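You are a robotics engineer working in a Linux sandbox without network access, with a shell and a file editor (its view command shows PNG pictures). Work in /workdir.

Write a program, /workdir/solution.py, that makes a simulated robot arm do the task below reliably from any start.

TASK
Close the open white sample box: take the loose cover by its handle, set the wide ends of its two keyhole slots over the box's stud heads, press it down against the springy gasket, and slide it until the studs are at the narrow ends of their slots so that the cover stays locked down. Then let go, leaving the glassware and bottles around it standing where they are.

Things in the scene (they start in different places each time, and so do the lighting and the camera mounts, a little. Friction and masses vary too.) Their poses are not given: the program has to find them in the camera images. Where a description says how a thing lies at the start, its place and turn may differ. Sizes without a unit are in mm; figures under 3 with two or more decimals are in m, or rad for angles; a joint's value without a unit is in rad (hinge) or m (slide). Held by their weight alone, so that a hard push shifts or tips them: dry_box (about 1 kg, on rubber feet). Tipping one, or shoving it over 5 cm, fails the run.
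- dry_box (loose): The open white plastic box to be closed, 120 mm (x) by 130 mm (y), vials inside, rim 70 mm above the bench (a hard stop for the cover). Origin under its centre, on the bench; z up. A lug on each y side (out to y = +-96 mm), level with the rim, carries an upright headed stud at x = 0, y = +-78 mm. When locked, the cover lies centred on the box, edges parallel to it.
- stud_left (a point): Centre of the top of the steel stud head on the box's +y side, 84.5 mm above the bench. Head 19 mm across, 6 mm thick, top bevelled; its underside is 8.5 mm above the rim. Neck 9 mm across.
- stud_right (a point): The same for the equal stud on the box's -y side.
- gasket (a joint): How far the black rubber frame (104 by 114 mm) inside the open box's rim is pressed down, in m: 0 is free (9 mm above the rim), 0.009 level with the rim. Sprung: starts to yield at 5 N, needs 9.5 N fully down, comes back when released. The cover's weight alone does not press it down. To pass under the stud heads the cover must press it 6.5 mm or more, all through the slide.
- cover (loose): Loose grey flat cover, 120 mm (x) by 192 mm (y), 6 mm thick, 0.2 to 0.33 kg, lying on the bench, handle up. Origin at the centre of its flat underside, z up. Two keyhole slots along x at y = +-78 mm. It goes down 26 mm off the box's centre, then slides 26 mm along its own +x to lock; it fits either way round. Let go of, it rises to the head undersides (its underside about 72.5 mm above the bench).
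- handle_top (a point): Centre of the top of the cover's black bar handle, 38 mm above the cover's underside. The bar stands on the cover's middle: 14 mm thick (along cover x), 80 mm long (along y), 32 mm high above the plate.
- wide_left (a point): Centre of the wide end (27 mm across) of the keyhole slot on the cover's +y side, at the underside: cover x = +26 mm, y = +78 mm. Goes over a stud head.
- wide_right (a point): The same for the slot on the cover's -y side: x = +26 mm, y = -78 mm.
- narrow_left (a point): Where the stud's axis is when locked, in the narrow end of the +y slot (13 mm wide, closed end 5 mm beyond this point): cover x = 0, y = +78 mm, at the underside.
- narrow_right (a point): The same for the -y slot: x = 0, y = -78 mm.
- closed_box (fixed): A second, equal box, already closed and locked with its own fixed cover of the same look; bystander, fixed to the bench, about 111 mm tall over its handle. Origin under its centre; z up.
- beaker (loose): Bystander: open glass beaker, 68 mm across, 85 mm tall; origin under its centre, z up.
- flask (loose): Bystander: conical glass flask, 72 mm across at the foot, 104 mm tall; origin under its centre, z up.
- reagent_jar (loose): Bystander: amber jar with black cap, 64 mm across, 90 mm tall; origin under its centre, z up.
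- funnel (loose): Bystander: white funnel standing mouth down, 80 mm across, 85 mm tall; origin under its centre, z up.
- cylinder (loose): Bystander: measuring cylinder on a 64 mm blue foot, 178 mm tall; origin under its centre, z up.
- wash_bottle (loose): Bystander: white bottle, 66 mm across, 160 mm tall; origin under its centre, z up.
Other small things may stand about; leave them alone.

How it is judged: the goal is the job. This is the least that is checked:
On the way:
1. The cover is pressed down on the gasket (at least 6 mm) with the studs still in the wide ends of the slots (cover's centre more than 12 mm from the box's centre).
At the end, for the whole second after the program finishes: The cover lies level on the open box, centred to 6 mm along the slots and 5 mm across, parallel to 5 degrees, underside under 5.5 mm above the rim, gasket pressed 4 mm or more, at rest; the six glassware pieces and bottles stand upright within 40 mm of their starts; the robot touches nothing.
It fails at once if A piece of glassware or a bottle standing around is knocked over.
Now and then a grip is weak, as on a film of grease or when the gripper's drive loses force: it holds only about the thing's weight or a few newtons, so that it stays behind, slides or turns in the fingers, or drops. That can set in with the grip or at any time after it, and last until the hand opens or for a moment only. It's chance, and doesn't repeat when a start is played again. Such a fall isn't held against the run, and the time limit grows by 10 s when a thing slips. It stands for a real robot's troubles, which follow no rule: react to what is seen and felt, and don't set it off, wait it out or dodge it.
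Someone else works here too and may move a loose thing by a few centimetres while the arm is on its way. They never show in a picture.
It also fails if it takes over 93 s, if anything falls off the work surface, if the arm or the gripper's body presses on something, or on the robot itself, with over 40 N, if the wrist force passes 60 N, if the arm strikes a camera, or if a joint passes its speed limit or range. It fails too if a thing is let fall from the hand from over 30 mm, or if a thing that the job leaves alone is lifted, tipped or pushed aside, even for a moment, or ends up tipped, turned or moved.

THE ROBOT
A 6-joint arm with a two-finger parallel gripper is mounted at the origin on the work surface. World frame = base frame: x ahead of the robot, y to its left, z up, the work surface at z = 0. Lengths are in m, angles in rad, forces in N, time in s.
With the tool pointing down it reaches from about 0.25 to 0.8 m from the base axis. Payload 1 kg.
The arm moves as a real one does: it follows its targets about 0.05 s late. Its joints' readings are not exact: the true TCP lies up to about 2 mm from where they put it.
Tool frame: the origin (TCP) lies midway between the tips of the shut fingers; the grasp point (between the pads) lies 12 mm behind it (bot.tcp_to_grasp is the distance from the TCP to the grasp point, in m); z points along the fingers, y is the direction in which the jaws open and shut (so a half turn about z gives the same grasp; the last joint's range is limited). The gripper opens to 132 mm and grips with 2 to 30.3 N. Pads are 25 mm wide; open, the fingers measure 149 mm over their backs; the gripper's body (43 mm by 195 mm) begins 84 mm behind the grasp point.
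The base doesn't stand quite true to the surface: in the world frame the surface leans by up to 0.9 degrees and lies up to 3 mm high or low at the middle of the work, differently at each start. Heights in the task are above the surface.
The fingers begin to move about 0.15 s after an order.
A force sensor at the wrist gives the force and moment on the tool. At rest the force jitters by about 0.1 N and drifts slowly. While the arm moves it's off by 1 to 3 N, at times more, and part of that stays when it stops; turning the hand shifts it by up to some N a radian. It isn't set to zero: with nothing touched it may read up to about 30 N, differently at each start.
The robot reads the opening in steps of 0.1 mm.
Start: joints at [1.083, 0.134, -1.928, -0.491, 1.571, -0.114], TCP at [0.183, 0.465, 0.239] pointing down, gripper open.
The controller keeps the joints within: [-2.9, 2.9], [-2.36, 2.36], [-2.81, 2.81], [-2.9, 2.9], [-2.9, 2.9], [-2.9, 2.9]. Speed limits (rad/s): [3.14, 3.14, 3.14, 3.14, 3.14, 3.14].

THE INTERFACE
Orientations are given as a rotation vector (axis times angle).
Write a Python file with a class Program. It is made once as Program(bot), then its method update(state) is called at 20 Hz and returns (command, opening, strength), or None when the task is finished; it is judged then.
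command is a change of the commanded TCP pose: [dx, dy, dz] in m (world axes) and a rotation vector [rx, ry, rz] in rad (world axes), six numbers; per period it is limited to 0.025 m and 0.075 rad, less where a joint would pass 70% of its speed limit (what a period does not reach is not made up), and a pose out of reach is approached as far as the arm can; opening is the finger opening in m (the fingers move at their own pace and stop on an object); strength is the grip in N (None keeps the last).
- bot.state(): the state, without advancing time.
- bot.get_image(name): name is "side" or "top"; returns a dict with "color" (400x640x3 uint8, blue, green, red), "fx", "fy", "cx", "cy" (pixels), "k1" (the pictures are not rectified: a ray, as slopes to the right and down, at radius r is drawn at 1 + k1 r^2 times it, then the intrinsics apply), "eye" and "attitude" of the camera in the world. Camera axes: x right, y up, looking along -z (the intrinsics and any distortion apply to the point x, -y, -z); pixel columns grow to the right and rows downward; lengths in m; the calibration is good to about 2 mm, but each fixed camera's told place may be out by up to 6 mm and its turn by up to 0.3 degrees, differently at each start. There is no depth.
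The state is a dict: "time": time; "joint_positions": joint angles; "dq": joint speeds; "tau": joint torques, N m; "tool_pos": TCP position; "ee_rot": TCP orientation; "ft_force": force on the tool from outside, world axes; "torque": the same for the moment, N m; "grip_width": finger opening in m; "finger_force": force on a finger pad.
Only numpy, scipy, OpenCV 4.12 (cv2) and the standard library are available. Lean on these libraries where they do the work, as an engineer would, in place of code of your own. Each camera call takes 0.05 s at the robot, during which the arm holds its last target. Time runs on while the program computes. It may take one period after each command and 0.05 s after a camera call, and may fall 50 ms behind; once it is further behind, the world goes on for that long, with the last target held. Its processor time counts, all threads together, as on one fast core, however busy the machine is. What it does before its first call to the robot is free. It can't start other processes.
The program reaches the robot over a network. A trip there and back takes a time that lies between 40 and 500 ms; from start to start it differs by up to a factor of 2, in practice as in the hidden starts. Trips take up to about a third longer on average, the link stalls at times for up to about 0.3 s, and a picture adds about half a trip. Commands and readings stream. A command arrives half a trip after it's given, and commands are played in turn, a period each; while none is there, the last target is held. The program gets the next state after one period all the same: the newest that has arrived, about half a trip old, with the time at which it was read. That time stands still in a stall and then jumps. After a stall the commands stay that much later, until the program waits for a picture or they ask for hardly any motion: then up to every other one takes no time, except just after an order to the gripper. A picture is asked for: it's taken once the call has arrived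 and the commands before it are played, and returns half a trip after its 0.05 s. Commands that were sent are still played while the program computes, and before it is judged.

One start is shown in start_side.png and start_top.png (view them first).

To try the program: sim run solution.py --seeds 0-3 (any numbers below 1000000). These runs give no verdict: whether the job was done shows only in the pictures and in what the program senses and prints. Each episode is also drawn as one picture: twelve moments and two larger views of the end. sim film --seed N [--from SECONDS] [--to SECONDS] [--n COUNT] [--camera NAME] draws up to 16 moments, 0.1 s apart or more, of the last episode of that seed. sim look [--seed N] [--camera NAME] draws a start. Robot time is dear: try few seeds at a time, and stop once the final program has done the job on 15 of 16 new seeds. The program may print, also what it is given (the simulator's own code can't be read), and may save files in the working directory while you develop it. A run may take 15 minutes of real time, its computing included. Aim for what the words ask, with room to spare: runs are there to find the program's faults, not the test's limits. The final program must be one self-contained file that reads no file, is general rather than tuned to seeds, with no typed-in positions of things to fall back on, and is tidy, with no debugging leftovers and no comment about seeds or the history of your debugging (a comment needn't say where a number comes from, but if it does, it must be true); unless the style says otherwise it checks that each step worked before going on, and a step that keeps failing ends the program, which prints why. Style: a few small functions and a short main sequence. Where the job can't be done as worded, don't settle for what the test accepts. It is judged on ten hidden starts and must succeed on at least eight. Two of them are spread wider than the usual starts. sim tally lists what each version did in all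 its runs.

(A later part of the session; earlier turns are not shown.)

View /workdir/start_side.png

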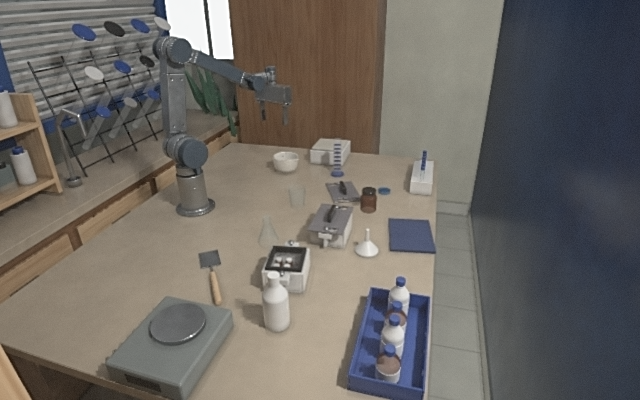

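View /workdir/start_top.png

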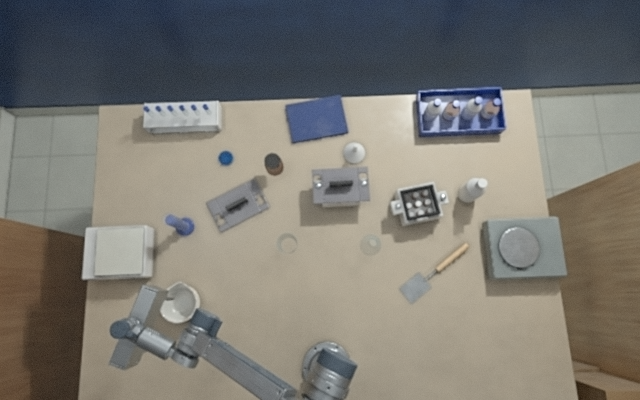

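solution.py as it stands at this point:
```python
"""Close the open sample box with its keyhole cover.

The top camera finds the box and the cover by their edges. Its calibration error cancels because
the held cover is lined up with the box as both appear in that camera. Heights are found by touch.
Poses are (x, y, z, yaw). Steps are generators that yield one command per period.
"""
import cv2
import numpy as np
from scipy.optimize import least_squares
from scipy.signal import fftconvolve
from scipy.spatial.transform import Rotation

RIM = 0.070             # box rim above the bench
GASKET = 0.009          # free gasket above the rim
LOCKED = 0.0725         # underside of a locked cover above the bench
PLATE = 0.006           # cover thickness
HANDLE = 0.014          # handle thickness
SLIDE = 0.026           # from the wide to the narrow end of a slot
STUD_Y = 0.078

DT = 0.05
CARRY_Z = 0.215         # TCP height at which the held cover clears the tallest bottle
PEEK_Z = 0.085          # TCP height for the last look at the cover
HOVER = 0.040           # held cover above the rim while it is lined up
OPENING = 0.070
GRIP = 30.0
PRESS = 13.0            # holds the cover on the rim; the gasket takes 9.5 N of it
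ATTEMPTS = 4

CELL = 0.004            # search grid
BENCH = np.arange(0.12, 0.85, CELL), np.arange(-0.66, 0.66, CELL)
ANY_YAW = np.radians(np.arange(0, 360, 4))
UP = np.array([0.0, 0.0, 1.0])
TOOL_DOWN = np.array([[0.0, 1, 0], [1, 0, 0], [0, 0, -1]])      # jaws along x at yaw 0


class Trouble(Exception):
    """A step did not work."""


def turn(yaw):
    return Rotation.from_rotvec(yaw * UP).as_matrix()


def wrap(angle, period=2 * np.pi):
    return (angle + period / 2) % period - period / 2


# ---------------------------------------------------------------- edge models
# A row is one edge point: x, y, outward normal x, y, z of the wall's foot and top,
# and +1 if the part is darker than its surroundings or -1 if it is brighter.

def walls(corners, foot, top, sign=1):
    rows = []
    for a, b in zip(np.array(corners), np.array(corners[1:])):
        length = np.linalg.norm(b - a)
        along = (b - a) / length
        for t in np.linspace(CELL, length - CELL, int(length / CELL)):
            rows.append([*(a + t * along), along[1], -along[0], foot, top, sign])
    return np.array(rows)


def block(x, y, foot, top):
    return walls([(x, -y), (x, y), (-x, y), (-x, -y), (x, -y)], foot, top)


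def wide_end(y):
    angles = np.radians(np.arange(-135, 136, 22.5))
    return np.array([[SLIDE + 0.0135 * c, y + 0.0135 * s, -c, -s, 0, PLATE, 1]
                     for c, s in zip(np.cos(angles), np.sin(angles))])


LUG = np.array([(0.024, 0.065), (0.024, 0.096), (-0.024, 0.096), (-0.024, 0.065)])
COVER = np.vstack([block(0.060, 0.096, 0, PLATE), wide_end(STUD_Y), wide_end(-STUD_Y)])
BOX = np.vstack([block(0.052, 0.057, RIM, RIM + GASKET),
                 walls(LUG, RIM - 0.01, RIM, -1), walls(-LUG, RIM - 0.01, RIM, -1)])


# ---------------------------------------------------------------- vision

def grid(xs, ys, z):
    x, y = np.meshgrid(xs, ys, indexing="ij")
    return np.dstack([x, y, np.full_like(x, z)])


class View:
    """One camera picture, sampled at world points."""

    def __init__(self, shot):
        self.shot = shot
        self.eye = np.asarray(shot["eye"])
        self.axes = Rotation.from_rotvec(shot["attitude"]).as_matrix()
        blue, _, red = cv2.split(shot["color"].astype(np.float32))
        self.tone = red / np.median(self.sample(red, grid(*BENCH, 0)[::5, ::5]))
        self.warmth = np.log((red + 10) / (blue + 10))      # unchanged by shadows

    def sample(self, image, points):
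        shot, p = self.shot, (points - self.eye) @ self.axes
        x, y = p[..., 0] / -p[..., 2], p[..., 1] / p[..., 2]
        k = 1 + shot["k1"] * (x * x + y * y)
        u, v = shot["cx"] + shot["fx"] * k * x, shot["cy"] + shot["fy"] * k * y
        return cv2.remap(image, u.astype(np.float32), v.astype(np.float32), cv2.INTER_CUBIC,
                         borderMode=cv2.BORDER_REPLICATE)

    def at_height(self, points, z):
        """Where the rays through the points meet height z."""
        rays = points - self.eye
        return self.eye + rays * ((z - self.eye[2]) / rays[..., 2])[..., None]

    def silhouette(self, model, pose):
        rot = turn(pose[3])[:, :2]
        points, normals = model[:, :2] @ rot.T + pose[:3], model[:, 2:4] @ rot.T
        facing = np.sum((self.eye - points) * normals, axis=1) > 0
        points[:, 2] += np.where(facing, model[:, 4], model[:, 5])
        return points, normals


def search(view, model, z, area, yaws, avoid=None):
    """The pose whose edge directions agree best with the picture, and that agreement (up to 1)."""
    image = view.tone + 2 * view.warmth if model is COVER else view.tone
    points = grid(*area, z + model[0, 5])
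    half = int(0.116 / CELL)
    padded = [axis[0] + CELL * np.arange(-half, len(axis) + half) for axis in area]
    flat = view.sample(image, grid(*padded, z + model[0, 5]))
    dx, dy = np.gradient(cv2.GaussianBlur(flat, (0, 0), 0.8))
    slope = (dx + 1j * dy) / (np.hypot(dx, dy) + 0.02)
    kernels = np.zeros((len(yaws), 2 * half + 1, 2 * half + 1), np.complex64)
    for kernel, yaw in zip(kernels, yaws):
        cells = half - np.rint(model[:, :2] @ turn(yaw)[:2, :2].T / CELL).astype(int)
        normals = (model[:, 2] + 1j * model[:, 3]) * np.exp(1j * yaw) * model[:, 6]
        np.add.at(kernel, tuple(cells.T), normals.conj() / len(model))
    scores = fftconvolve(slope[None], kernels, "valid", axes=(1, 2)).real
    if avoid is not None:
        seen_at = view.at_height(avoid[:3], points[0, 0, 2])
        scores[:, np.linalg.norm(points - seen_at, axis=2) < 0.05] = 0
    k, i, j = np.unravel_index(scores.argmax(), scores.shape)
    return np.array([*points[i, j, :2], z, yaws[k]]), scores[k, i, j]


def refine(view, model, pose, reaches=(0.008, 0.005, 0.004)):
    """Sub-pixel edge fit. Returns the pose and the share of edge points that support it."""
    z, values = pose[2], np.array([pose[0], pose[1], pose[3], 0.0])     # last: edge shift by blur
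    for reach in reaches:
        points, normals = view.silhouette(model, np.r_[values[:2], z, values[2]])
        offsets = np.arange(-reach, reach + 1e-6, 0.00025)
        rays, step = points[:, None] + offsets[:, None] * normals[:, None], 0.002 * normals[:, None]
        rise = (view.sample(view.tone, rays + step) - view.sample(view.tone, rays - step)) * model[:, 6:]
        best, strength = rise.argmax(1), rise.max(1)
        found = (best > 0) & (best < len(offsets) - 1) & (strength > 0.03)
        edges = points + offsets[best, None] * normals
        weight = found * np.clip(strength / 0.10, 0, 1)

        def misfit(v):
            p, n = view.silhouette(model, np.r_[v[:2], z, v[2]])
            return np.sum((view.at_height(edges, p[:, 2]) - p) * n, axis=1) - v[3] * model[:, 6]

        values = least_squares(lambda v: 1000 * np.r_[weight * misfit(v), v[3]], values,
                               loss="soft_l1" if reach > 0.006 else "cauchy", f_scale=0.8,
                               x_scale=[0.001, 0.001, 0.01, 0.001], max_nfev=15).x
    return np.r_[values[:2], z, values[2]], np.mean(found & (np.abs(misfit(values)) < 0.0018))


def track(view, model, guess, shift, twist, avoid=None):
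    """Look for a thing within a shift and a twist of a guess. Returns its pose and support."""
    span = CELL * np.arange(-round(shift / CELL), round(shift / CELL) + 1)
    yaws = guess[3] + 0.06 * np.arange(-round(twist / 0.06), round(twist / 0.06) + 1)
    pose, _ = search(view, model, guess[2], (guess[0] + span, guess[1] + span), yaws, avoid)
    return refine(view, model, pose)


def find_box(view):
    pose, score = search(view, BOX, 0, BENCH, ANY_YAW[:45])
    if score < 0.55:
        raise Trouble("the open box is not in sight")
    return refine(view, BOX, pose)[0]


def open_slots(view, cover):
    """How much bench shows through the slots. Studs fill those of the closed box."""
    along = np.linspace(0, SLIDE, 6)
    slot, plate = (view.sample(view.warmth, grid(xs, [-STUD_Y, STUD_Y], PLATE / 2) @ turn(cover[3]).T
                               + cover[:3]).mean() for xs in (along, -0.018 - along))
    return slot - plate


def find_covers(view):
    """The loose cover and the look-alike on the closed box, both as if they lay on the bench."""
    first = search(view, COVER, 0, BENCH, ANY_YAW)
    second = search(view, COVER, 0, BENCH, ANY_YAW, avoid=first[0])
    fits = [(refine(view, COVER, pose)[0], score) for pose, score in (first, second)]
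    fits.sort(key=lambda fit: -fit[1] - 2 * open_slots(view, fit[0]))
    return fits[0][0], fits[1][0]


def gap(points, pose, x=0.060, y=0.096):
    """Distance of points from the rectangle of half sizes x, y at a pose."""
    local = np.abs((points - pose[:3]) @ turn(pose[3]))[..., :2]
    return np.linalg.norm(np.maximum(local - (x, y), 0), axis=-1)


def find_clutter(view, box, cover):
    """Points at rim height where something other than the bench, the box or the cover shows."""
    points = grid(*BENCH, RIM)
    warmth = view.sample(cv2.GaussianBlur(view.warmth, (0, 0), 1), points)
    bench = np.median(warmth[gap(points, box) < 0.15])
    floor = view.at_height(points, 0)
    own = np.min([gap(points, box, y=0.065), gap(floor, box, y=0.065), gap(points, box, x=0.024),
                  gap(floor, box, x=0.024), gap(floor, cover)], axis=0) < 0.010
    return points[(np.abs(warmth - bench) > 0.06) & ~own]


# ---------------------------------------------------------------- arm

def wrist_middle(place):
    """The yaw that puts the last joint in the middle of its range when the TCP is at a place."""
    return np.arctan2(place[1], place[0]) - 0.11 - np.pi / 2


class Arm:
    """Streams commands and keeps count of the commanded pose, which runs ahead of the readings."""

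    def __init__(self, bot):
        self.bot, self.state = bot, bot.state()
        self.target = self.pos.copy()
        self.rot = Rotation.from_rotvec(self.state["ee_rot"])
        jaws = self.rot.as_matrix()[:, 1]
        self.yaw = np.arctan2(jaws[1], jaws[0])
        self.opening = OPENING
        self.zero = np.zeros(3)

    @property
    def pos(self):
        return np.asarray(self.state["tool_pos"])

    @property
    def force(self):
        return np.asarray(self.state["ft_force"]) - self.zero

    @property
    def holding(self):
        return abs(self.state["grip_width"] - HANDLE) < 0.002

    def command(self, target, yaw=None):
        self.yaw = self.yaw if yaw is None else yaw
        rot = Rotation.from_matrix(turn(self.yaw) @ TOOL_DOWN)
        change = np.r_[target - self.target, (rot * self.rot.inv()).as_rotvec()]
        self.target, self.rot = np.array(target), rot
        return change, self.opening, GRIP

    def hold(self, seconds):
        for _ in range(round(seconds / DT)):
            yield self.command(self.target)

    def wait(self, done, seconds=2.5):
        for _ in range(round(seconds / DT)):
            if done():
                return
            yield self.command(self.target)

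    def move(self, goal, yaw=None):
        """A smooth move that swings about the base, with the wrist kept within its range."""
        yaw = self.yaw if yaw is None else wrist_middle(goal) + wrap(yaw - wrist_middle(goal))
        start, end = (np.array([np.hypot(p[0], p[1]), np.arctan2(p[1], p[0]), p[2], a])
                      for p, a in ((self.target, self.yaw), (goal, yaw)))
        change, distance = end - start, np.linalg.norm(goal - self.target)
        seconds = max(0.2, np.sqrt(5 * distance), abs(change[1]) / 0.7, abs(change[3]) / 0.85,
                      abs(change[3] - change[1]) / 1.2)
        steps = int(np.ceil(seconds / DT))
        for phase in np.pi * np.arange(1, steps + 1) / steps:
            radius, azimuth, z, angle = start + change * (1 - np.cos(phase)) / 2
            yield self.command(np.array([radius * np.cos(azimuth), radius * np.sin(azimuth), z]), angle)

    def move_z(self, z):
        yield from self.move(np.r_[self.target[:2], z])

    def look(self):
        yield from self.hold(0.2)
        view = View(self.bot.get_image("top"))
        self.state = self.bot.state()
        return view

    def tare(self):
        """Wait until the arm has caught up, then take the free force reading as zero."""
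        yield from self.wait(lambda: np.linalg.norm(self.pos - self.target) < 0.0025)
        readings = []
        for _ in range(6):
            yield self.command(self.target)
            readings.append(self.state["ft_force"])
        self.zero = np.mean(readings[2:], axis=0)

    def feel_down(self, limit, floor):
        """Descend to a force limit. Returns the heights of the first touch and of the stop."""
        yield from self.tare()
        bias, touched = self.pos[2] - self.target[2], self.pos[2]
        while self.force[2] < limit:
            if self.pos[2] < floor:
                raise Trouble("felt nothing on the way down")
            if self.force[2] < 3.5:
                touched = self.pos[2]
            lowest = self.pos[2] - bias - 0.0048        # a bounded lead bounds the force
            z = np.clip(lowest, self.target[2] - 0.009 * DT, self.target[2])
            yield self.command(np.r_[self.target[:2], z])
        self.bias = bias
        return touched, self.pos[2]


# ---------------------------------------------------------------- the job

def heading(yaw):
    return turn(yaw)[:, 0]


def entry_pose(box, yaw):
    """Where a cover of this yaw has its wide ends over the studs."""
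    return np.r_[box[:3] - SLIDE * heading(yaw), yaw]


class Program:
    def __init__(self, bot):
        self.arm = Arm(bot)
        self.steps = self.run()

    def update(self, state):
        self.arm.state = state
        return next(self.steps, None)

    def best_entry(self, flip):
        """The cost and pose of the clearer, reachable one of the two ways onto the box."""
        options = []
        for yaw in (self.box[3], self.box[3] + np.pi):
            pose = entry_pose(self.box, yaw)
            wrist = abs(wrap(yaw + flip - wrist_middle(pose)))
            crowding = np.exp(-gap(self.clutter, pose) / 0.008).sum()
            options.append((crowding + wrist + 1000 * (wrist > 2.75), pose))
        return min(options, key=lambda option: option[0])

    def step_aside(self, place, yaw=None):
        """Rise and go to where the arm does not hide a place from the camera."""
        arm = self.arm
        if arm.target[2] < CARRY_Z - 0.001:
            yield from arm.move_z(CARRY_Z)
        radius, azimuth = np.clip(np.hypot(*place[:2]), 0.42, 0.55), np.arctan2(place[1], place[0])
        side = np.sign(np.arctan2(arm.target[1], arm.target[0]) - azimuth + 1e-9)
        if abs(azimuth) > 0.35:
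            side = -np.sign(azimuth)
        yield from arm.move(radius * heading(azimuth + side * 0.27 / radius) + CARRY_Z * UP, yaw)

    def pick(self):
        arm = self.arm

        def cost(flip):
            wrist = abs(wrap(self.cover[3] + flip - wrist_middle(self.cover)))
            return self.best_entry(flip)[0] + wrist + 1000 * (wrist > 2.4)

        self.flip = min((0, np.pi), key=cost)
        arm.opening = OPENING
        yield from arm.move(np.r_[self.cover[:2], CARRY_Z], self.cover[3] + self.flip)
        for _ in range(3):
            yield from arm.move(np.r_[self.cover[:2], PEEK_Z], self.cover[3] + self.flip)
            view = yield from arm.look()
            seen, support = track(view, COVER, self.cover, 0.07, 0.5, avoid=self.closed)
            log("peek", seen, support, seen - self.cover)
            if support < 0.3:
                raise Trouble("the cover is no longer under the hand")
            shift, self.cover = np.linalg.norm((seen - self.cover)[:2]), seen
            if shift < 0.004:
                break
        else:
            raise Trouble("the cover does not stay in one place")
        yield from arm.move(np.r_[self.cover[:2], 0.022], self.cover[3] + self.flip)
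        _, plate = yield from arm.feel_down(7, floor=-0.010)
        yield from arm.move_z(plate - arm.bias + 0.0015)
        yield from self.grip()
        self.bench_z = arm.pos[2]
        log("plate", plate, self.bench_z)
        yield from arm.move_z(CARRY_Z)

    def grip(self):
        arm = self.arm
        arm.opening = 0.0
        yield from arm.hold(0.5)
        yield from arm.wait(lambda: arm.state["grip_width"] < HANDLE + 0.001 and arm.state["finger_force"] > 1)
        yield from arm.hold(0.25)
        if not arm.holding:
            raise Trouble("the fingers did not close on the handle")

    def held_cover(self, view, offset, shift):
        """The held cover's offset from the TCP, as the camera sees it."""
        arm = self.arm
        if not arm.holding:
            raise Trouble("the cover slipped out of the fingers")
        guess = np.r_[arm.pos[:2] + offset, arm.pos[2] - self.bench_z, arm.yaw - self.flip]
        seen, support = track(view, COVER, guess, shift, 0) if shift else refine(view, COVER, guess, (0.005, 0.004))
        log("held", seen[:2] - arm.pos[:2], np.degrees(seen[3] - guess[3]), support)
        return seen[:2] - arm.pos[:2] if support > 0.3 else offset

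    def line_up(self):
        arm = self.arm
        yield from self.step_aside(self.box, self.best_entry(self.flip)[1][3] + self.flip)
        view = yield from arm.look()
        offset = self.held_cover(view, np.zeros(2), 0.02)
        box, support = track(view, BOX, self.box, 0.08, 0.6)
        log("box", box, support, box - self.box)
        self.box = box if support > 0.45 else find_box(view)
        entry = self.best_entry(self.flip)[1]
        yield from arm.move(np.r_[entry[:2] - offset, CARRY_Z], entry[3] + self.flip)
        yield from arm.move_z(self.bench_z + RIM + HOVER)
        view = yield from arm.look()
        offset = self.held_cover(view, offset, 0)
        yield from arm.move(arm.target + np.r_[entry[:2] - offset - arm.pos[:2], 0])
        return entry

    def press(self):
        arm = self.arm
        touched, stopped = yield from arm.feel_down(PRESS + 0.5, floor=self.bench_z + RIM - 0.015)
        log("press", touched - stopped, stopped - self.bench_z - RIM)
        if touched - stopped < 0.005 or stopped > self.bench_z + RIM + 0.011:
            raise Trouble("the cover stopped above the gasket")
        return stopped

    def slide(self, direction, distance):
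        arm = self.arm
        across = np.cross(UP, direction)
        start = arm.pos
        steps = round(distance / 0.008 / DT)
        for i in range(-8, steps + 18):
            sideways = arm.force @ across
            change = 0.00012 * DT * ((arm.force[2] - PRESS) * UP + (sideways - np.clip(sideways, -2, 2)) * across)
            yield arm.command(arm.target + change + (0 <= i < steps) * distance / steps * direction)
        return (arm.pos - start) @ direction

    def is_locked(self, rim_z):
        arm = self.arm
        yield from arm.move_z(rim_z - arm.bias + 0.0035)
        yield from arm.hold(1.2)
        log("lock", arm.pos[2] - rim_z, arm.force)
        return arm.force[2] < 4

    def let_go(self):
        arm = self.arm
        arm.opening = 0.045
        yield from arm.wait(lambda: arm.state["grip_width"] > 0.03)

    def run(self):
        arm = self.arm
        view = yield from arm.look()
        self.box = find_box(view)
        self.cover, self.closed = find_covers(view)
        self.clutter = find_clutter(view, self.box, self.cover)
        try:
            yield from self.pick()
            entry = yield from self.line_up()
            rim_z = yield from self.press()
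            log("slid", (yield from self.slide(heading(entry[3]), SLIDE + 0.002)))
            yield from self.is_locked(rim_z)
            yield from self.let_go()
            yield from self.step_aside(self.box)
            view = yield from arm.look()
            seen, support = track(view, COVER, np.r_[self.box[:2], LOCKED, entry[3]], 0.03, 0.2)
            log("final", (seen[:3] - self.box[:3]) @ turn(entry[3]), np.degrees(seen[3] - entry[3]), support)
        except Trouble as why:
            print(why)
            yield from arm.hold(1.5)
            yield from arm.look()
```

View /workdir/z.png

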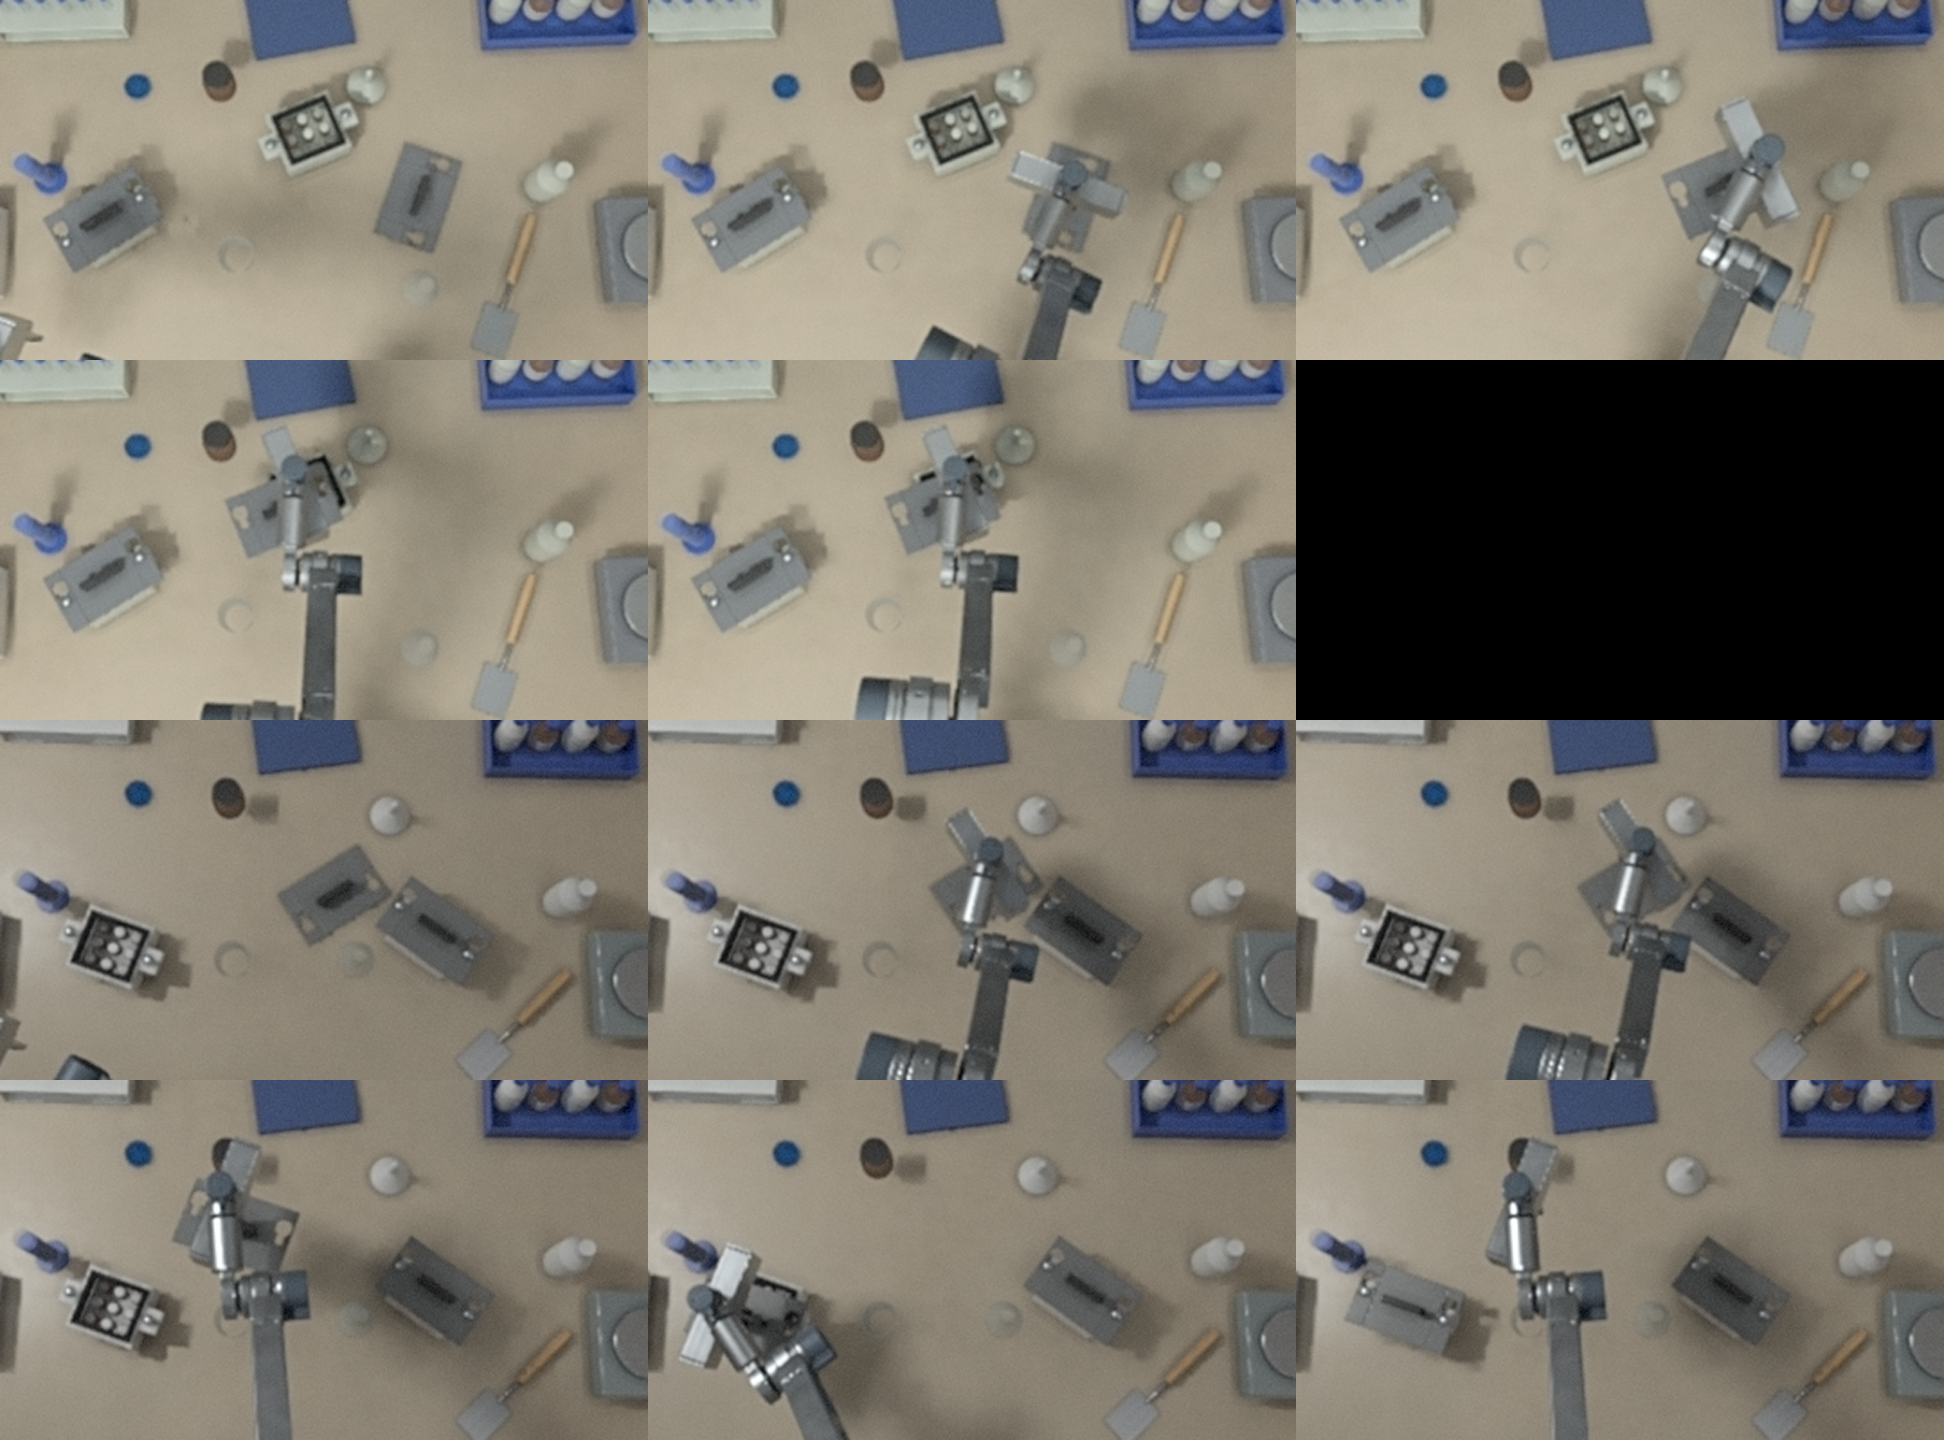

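```bash
cd /workdir; python3 - <<'E'
s=open('solution.py').read()
s=s.replace("OPENING = 0.070","OPENING = 0.056")
a=s.index("    def move(self, goal");b=s.index("        steps = int(np.ceil")
s=s[:a]+'''    def move(self, goal, yaw=None):
        """A smooth move that swings about the base, with the wrist kept within its range."""
        yaw = self.yaw if yaw is None else wrist_middle(goal) + wrap(yaw - wrist_middle(goal))
        start, end = (np.array([np.hypot(p[0], p[1]), np.arctan2(p[1], p[0]), p[2], a])
                      for p, a in ((self.target, self.yaw), (goal, yaw)))
        change = end - start
        length = np.linalg.norm(change[:3] * (1, max(start[0], end[0]), 1))
        seconds = max(0.2, np.sqrt(5 * length), length / 0.29, abs(change[3]) / 0.85,
                      abs(change[3] - change[1]) / 1.2)
'''+s[b:]
s=s.replace('''        self.state = self.bot.state()
        return view
''','''        self.state = self.bot.state()
        if np.linalg.norm(self.pos - self.target) > 0.004:      # a command was cut short
            log("resync", self.pos - self.target)
            self.target = self.pos.copy()
        return view
''')
a=s.index("        bias, touched = ");b=s.index("# ---------------------------------------------------------------- the job")
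s=s[:a]+'''        touched = self.pos[2]
        while self.force[2] < limit:
            if self.pos[2] < floor or self.target[2] < self.pos[2] - 0.02:
                raise Trouble("felt nothing on the way down")
            if self.force[2] < 3.5:
                touched = self.pos[2]
            # The readings are late, so a bounded lead over them is what bounds the force.
            step = np.clip(self.target[2] - self.pos[2] + 0.0045, 0.0015 * DT, 0.009 * DT)
            yield self.command(self.target - step * UP)
        return touched, self.pos[2]

    def release(self):
        self.opening = 0.040
        yield from self.wait(lambda: self.state["grip_width"] > 0.038)

    def grip(self):
        self.opening = 0.0
        yield from self.wait(lambda: self.state["grip_width"] < HANDLE + 0.001)
        yield from self.hold(0.3)
        if not self.holding:
            raise Trouble("the fingers did not close on the handle")


'''+s[b:]
s=s[:s.index("class Program:")]+'''def pull_out(cover, overhangs):
    """A shift along the bench that takes the cover clear of everything that overhangs it."""
    pose = cover.copy()
    for _ in range(25):
        near = overhangs[gap(overhangs, pose) < 0.012]
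        if len(near) == 0:
            break
        away = pose[:2] - near[:, :2].mean(axis=0)
        pose[:2] += 0.002 * away / np.linalg.norm(away)
    return pose[:3] - cover[:3]


class Program:
    def __init__(self, bot):
        self.arm = Arm(bot)
        self.home = self.arm.target.copy()
        self.box = self.cover = self.closed = self.clutter = None
        self.flip = 0.0             # tool yaw less cover yaw: 0 or pi
        self.plate_z = None         # TCP height at which the fingertips meet the cover on the bench
        self.bench_z = None         # TCP height at which the held cover meets the bench
        self.pick_pose = None
        self.steps = self.run()

    def update(self, state):
        self.arm.state = state
        return next(self.steps, None)

    def best_entry(self, flip):
        """The cost and pose of the clearer, reachable one of the two ways onto the box."""
        options = []
        for yaw in (self.box[3], self.box[3] + np.pi):
            pose = entry_pose(self.box, yaw)
            wrist = abs(wrap(yaw + flip - wrist_middle(pose)))
            crowding = np.exp(-gap(self.clutter, pose) / 0.008).sum()
            options.append((crowding + wrist + 1000 * (wrist > 2.7), pose))
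        return min(options, key=lambda option: option[0])

    def rise(self):
        if self.arm.target[2] < CARRY_Z - 0.001:
            yield from self.arm.move_z(CARRY_Z)

    def look_at_box(self, yaw=None):
        """Take a picture from where the arm does not hide the box."""
        arm = self.arm
        yield from self.rise()
        radius = np.clip(np.hypot(*self.box[:2]), 0.42, 0.55)
        azimuth = np.arctan2(self.box[1], self.box[0])
        side = 1 if np.arctan2(arm.target[1], arm.target[0]) > azimuth else -1
        if abs(azimuth) > 0.35:
            side = -np.sign(azimuth)
        yield from arm.move(radius * heading(azimuth + side * 0.27 / radius) + CARRY_Z * UP, yaw)
        return (yield from arm.look())

    def survey(self):
        """Find everything, with the arm out of the way."""
        arm = self.arm
        if self.closed is None:
            view = yield from arm.look()
            self.box = find_box(view)
            self.cover, self.closed = find_covers(view)
            self.clutter = find_clutter(view, self.box, self.cover)
            return
        yield from arm.release()
        yield from self.rise()
        yield from arm.move(self.home, wrist_middle(self.home))
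        view = yield from arm.look()
        self.cover = find_fallen(view, self.box, self.closed)

    def pick(self):
        arm = self.arm

        def cost(flip):
            wrist = abs(wrap(self.cover[3] + flip - wrist_middle(self.cover)))
            return self.best_entry(flip)[0] + wrist + 1000 * (wrist > 2.3)

        def above(height):
            return arm.move(self.cover[:3] + height * UP, self.cover[3] + self.flip)

        self.flip = min((0, np.pi), key=cost)
        arm.opening = OPENING
        yield from above(CARRY_Z - self.cover[2])
        for _ in range(3):
            yield from above(PEEK_Z)
            view = yield from arm.look()
            seen, support = track(view, COVER, self.cover, 0.07, 0.5, avoid=self.closed)
            log("peek", seen, support, seen - self.cover)
            if support < 0.3:
                raise Trouble("the cover is not under the hand")
            if np.linalg.norm((seen - self.cover)[:2]) < 0.004:
                break
            self.cover = seen
        else:
            raise Trouble("the cover does not stay in one place")
        self.cover = seen
        yield from above(0.022)
        _, plate = yield from arm.feel_down(6, floor=self.cover[2] - 0.010)
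        yield from arm.move_z(plate + 0.001)
        yield from arm.hold(0.2)
        yield from arm.grip()
        if self.cover[2] == 0:
            self.plate_z = plate
        self.bench_z = self.plate_z + arm.pos[2] - plate
        log("plate", plate, self.bench_z)
        shift = pull_out(self.cover, overhangs(view, self.box, self.closed))
        if self.cover[2] == 0 and shift.any():
            log("pull", shift)
            yield from arm.move(arm.target + shift + 0.004 * UP)
        self.pick_pose = np.r_[arm.target, arm.yaw]

    def put_back(self):
        """Lay the cover down where it was lifted, to take a fresh grip."""
        arm = self.arm
        yield from self.rise()
        yield from arm.move(np.r_[self.pick_pose[:2], CARRY_Z], self.pick_pose[3])
        yield from arm.move_z(self.pick_pose[2] + 0.035)
        _, stopped = yield from arm.feel_down(8, floor=self.pick_pose[2] - 0.015)
        yield from arm.move_z(stopped)
        yield from arm.release()

    def held_cover(self, offset):
        """Where the held cover should appear, given its offset from the TCP."""
        arm = self.arm
        if not arm.holding:
            raise Trouble("the cover slipped out of the fingers")
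        return np.r_[arm.pos[:2] + offset, arm.pos[2] - self.bench_z, arm.yaw - self.flip]

    def line_up(self):
        """Bring the wide ends over the studs. Returns the cover's pose there."""
        arm = self.arm
        view = yield from self.look_at_box(self.best_entry(self.flip)[1][3] + self.flip)
        guess = self.held_cover(0)
        seen, support = track(view, COVER, guess, 0.024, 0)
        log("held", seen[:2] - arm.pos[:2], np.degrees(seen[3] - guess[3]), support)
        if support < 0.3 or abs(seen[3] - guess[3]) > 0.04:
            raise Trouble("the cover sits askew in the fingers")
        offset = seen[:2] - arm.pos[:2]
        box, support = track(view, BOX, self.box, 0.08, 0.6)
        log("box", box, support, box - self.box)
        self.box = box if support > 0.45 else find_box(view)
        entry = self.best_entry(self.flip)[1]
        yield from arm.move(np.r_[entry[:2] - offset, CARRY_Z], entry[3] + self.flip)
        yield from arm.move_z(self.bench_z + RIM + HOVER)
        view = yield from arm.look()
        seen, support = refine(view, COVER, self.held_cover(offset), (0.005, 0.004))
        log("held", seen[:2] - arm.pos[:2], np.degrees(seen[3] - arm.yaw + self.flip), support)
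        if support > 0.4:
            offset = seen[:2] - arm.pos[:2]
        yield from arm.move(arm.target + np.r_[entry[:2] - offset - arm.pos[:2], 0])
        return entry

    def press(self):
        """Press the cover onto the rim. Soft travel before the stop shows that the studs went through."""
        arm = self.arm
        expected = self.bench_z + RIM
        touched, stopped = yield from arm.feel_down(PRESS, floor=expected - 0.015)
        log("press", touched - stopped, stopped - expected)
        yield from arm.move_z(stopped - 0.0015)
        if touched - stopped < 0.005 or stopped > expected + 0.011:
            raise Trouble("the cover did not go over the studs")
        yield from arm.hold(0.5)

    def slide(self, goal, direction):
        """Slide to a goal while pressing down and giving way sideways. Returns the distance left."""
        arm = self.arm
        across = np.cross(UP, direction)
        blocked = 0
        for _ in range(round(9 / DT)):
            if not arm.holding:
                print("the fingers were forced apart; gripping again")
                yield from arm.release()
                yield from arm.grip()
            left, force = (goal - arm.pos) @ direction, arm.force
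            blocked = blocked + 1 if -force @ direction > 8 + 0.5 * force[2] else 0
            if left < 0.001 or blocked > 4:
                break
            sideways = force @ across - np.clip(force @ across, -2, 2)
            speed = (np.clip(0.9 * left, 0.002, 0.008) * direction
                     + 0.00015 * ((force[2] - PRESS) * UP + sideways * across))
            yield arm.command(arm.target + speed * DT)
        yield from arm.move(arm.target - ((arm.target - arm.pos) @ direction) * direction)
        return left

    def held_down(self):
        """Ease off. The gasket's push vanishes early only if the stud heads hold the cover."""
        arm = self.arm
        start = arm.pos[2]
        while arm.force[2] > 3 and arm.pos[2] < start + 0.0055 and arm.target[2] < start + 0.015:
            yield arm.command(arm.target + 0.0035 * DT * UP)
        log("lock", arm.pos[2] - start, arm.force)
        held = arm.force[2] <= 3
        yield from arm.move_z(arm.target[2] - 0.0015 if held else start - 0.002)
        return held

    def lock(self, entry):
        arm = self.arm
        start = arm.pos
        yield from self.press()
        direction = heading(entry[3])
        start = arm.target.copy()
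        left = yield from self.slide(start + SLIDE * direction, direction)
        log("left", left)
        if left > 0.004 or not (yield from self.held_down()):
            yield from self.slide(start, -direction)
            raise Trouble("the cover did not lock")
        yield from arm.release()

    def inspect(self, entry):
        view = yield from self.look_at_box()
        seen, support = track(view, COVER, np.r_[self.box[:2], LOCKED, entry[3]], 0.032, 0.2)
        error = (seen[:3] - self.box[:3]) @ turn(entry[3])
        log("final", error, np.degrees(seen[3] - entry[3]), support)

    def run(self):
        arm = self.arm
        for attempt in range(ATTEMPTS):
            try:
                if arm.holding:
                    yield from self.put_back()
                    yield from self.rise()
                else:
                    yield from self.survey()
                yield from self.pick()
                entry = yield from self.line_up()
                yield from self.lock(entry)
                yield from self.inspect(entry)
                print("closed and locked")
                return
            except Trouble as why:
                log(str(why))
        print("giving up")
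'''
s=s.replace('''def gap(points''','''def find_fallen(view, box, closed):
    """The cover after it has left the hand: on the bench, or on top of the open box."""
    cover, score = search(view, COVER, 0, BENCH, ANY_YAW, avoid=closed)
    log("fallen", cover, score)
    if score < 0.5:
        raise Trouble("the loose cover is not in sight")
    raised = np.r_[view.at_height(cover[:3], RIM + GASKET), cover[3]]
    if gap(raised[:3], box, y=0.065) == 0:
        cover = raised
    return refine(view, COVER, cover)[0]


def overhangs(view, box, closed):
    """Points on the outlines of the open box and of the closed box's cover."""
    lid = np.r_[view.at_height(closed[:3], LOCKED), closed[3]]
    return np.vstack([view.silhouette(BOX, box)[0], view.silhouette(COVER, lid)[0]])


def gap(points''')
open('solution.py','w').write(s)
E
cat solution.py dev.py > run.py; sim run run.py --seeds 1-6
```

```text
seed 1: ran (42.12 s, 1.68 s of it while the program computed)
  peaks (forces smoothed over 0.04 s; joint_speed as a share of its limit): {'wrist_N': 22.76, 'joint_speed': 0.42}
  printed:
    data/ad46.pkl
    7.0 peek [ 0.4752 -0.2103  0.      4.3283] 0.489 [-0.0008 -0.0001  0.      0.0021]
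    13.2 plate 0.0067 0.0086
    17.9 held [-0.0088  0.0218] -0.3602 0.6044
    17.9 box [0.6029 0.0012 0.     0.3577] 0.8188 [ 0.0001  0.      0.     -0.0001]
    20.7 held [-0.0086  0.0217] -0.2005 0.5824
    29.3 press 0.0099 -0.0015
    34.5 left 0.0008
    36.3 lock 0.0026 [ 4.7975 -0.648   2.7994]
    40.6 final [-0.0025  0.0004  0.0725] -0.0292 0.5879
    closed and locked
seed 2: ran (41.95 s, 1.52 s of it while the program computed)
  peaks (forces smoothed over 0.04 s; joint_speed as a share of its limit): {'wrist_N': 32.77, 'joint_speed': 0.35}; upsets: ['cover was moved 19 mm at 5.8 s']
  printed:
    data/b1dd.pkl
    6.9 peek [ 0.5537 -0.0718  0.      3.7278] 0.6099 [ 0.0165 -0.008   0.     -0.0035]
    8.2 peek [ 0.554  -0.0714  0.      3.7293] 0.5769 [0.0004 0.0004 0.     0.0016]
    14.7 plate 0.0048 0.0064
    19.4 held [0.0065 0.    ] -0.1298 0.6484
    19.4 box [0.4186 0.3555 0.     2.8183] 0.9 [-0.0001 -0.0001  0.      0.0008]
    22.3 held [0.0053 0.0011] -0.5675 0.3022
    29.2 press 0.01 0.0043
    34.5 left 0.0006
    36.2 lock 0.0024 [3.3461 5.286  2.4095]
    40.4 final [-0.0013 -0.0032  0.0725] -1.1701 0.5879
    closed and locked
seed 3: ran (41.21 s, 1.77 s of it while the program computed)
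  peaks (forces smoothed over 0.04 s; joint_speed as a share of its limit): {'wrist_N': 25.91, 'joint_speed': 0.35}; upsets: ['cover was moved 25 mm at 4.9 s']
  printed:
    data/35f4.pkl
    7.1 peek [ 0.5182 -0.1929  0.      4.6665] 0.3571 [-0.005   0.0155  0.     -0.0367]
    8.2 peek [ 0.5129 -0.1884  0.      4.7044] 0.4945 [-0.0052  0.0044  0.      0.0379]
    9.1 peek [ 0.5113 -0.1868  0.      4.7118] 0.4615 [-0.0017  0.0017  0.      0.0075]
    14.9 plate 0.0025 0.0039
    14.9 pull [ 0.0005 -0.014   0.    ]
    19.0 held [ 0.0003 -0.0056] 0.0639 0.6044
    19.0 box [ 0.5048 -0.0313  0.      0.0662] 0.8375 [-0.0002 -0.      0.     -0.    ]
    21.8 held [ 0.0003 -0.0056] 0.0456 0.5385
    28.2 press 0.0102 0.0015
    33.6 left 0.001
    35.9 lock 0.0025 [ 5.9729 -0.4371  2.7071]
    39.7 final [0.0029 0.0005 0.0725] 0.2009 0.5275
    closed and locked
seed 4: ran (40.65 s, 1.25 s of it while the program computed)
  peaks (forces smoothed over 0.04 s; joint_speed as a share of its limit): {'wrist_N': 24.36, 'joint_speed': 0.39}
  printed:
    data/46f0.pkl
    5.9 peek [0.5222 0.0522 0.     3.2509] 0.5604 [ 0.0005  0.0005  0.     -0.0045]
    12.2 plate 0.0089 0.0104
    14.8 held [-0.0056  0.0005] -0.1569 0.7198
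    14.8 box [0.5454 0.352  0.     2.8008] 0.8438 [ 0.0003 -0.0002  0.     -0.0027]
    17.8 held [-0.0034 -0.0013] 0.039 0.4451
    26.4 press 0.0094 -0.0014
    31.6 left 0.0006
    34.7 lock 0.0025 [4.7256 1.6837 2.6646]
    39.1 final [-0.0034 -0.001   0.0725] -0.1599 0.7363
    closed and locked
seed 5: ran (40.21 s, 1.83 s of it while the program computed)
  peaks (forces smoothed over 0.04 s; joint_speed as a share of its limit): {'wrist_N': 20.93, 'joint_speed': 0.48}
  printed:
    data/e0ce.pkl
    5.5 peek [0.4656 0.3932 0.     3.557 ] 0.533 [ 0.0002 -0.0002  0.      0.0063]
    10.9 plate 0.01 0.0118
    17.1 held [-0.0018 -0.0007] -0.3796 0.6978
    17.1 box [ 0.5839 -0.2958  0.      2.965 ] 0.7688 [ 0.0002  0.0001  0.     -0.0018]
    19.9 held [-0.0031 -0.0009] -0.4605 0.6758
    27.9 press 0.0101 -0.0034
    32.8 left 0.001
    34.7 lock 0.0026 [ 3.8468 -2.5712  2.862 ]
    38.7 final [-0.0032  0.0027  0.0725] -0.2189 0.7637
    closed and locked
seed 6: ran (34.86 s, 1.72 s of it while the program computed)
  peaks (forces smoothed over 0.04 s; joint_speed as a share of its limit): {'wrist_N': 24.65, 'joint_speed': 0.3}
  printed:
    data/25e0.pkl
    6.0 peek [0.5375 0.1538 0.     0.8985] 0.6154 [0.0002 0.0006 0.     0.004 ]
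    10.8 plate 0.0085 0.01
    13.8 held [-0.0003 -0.0019] 0.2965 0.6429
    13.8 box [ 0.5629 -0.2869  0.      3.0504] 0.8 [-0.      0.0001  0.      0.0084]
    16.5 held [ 0.0011 -0.0036] 0.0214 0.5055
    22.9 press 0.0093 -0.0009
    28.0 left 0.001
    29.7 lock 0.0026 [ 4.4951 -3.2683  2.8925]
    33.4 final [-0.0026 -0.0008  0.0725] -0.2005 0.6154
    closed and locked
seed 1 drawn, picture: /workdir/pics/film_14_1.png
seed 2 drawn, picture: /workdir/pics/film_14_2.png
seed 3 drawn, picture: /workdir/pics/film_14_3.png
seed 4 drawn, picture: /workdir/pics/film_14_4.png
seed 5 drawn, picture: /workdir/pics/film_14_5.png
seed 6 drawn, picture: /workdir/pics/film_14_6.png
6 run
```

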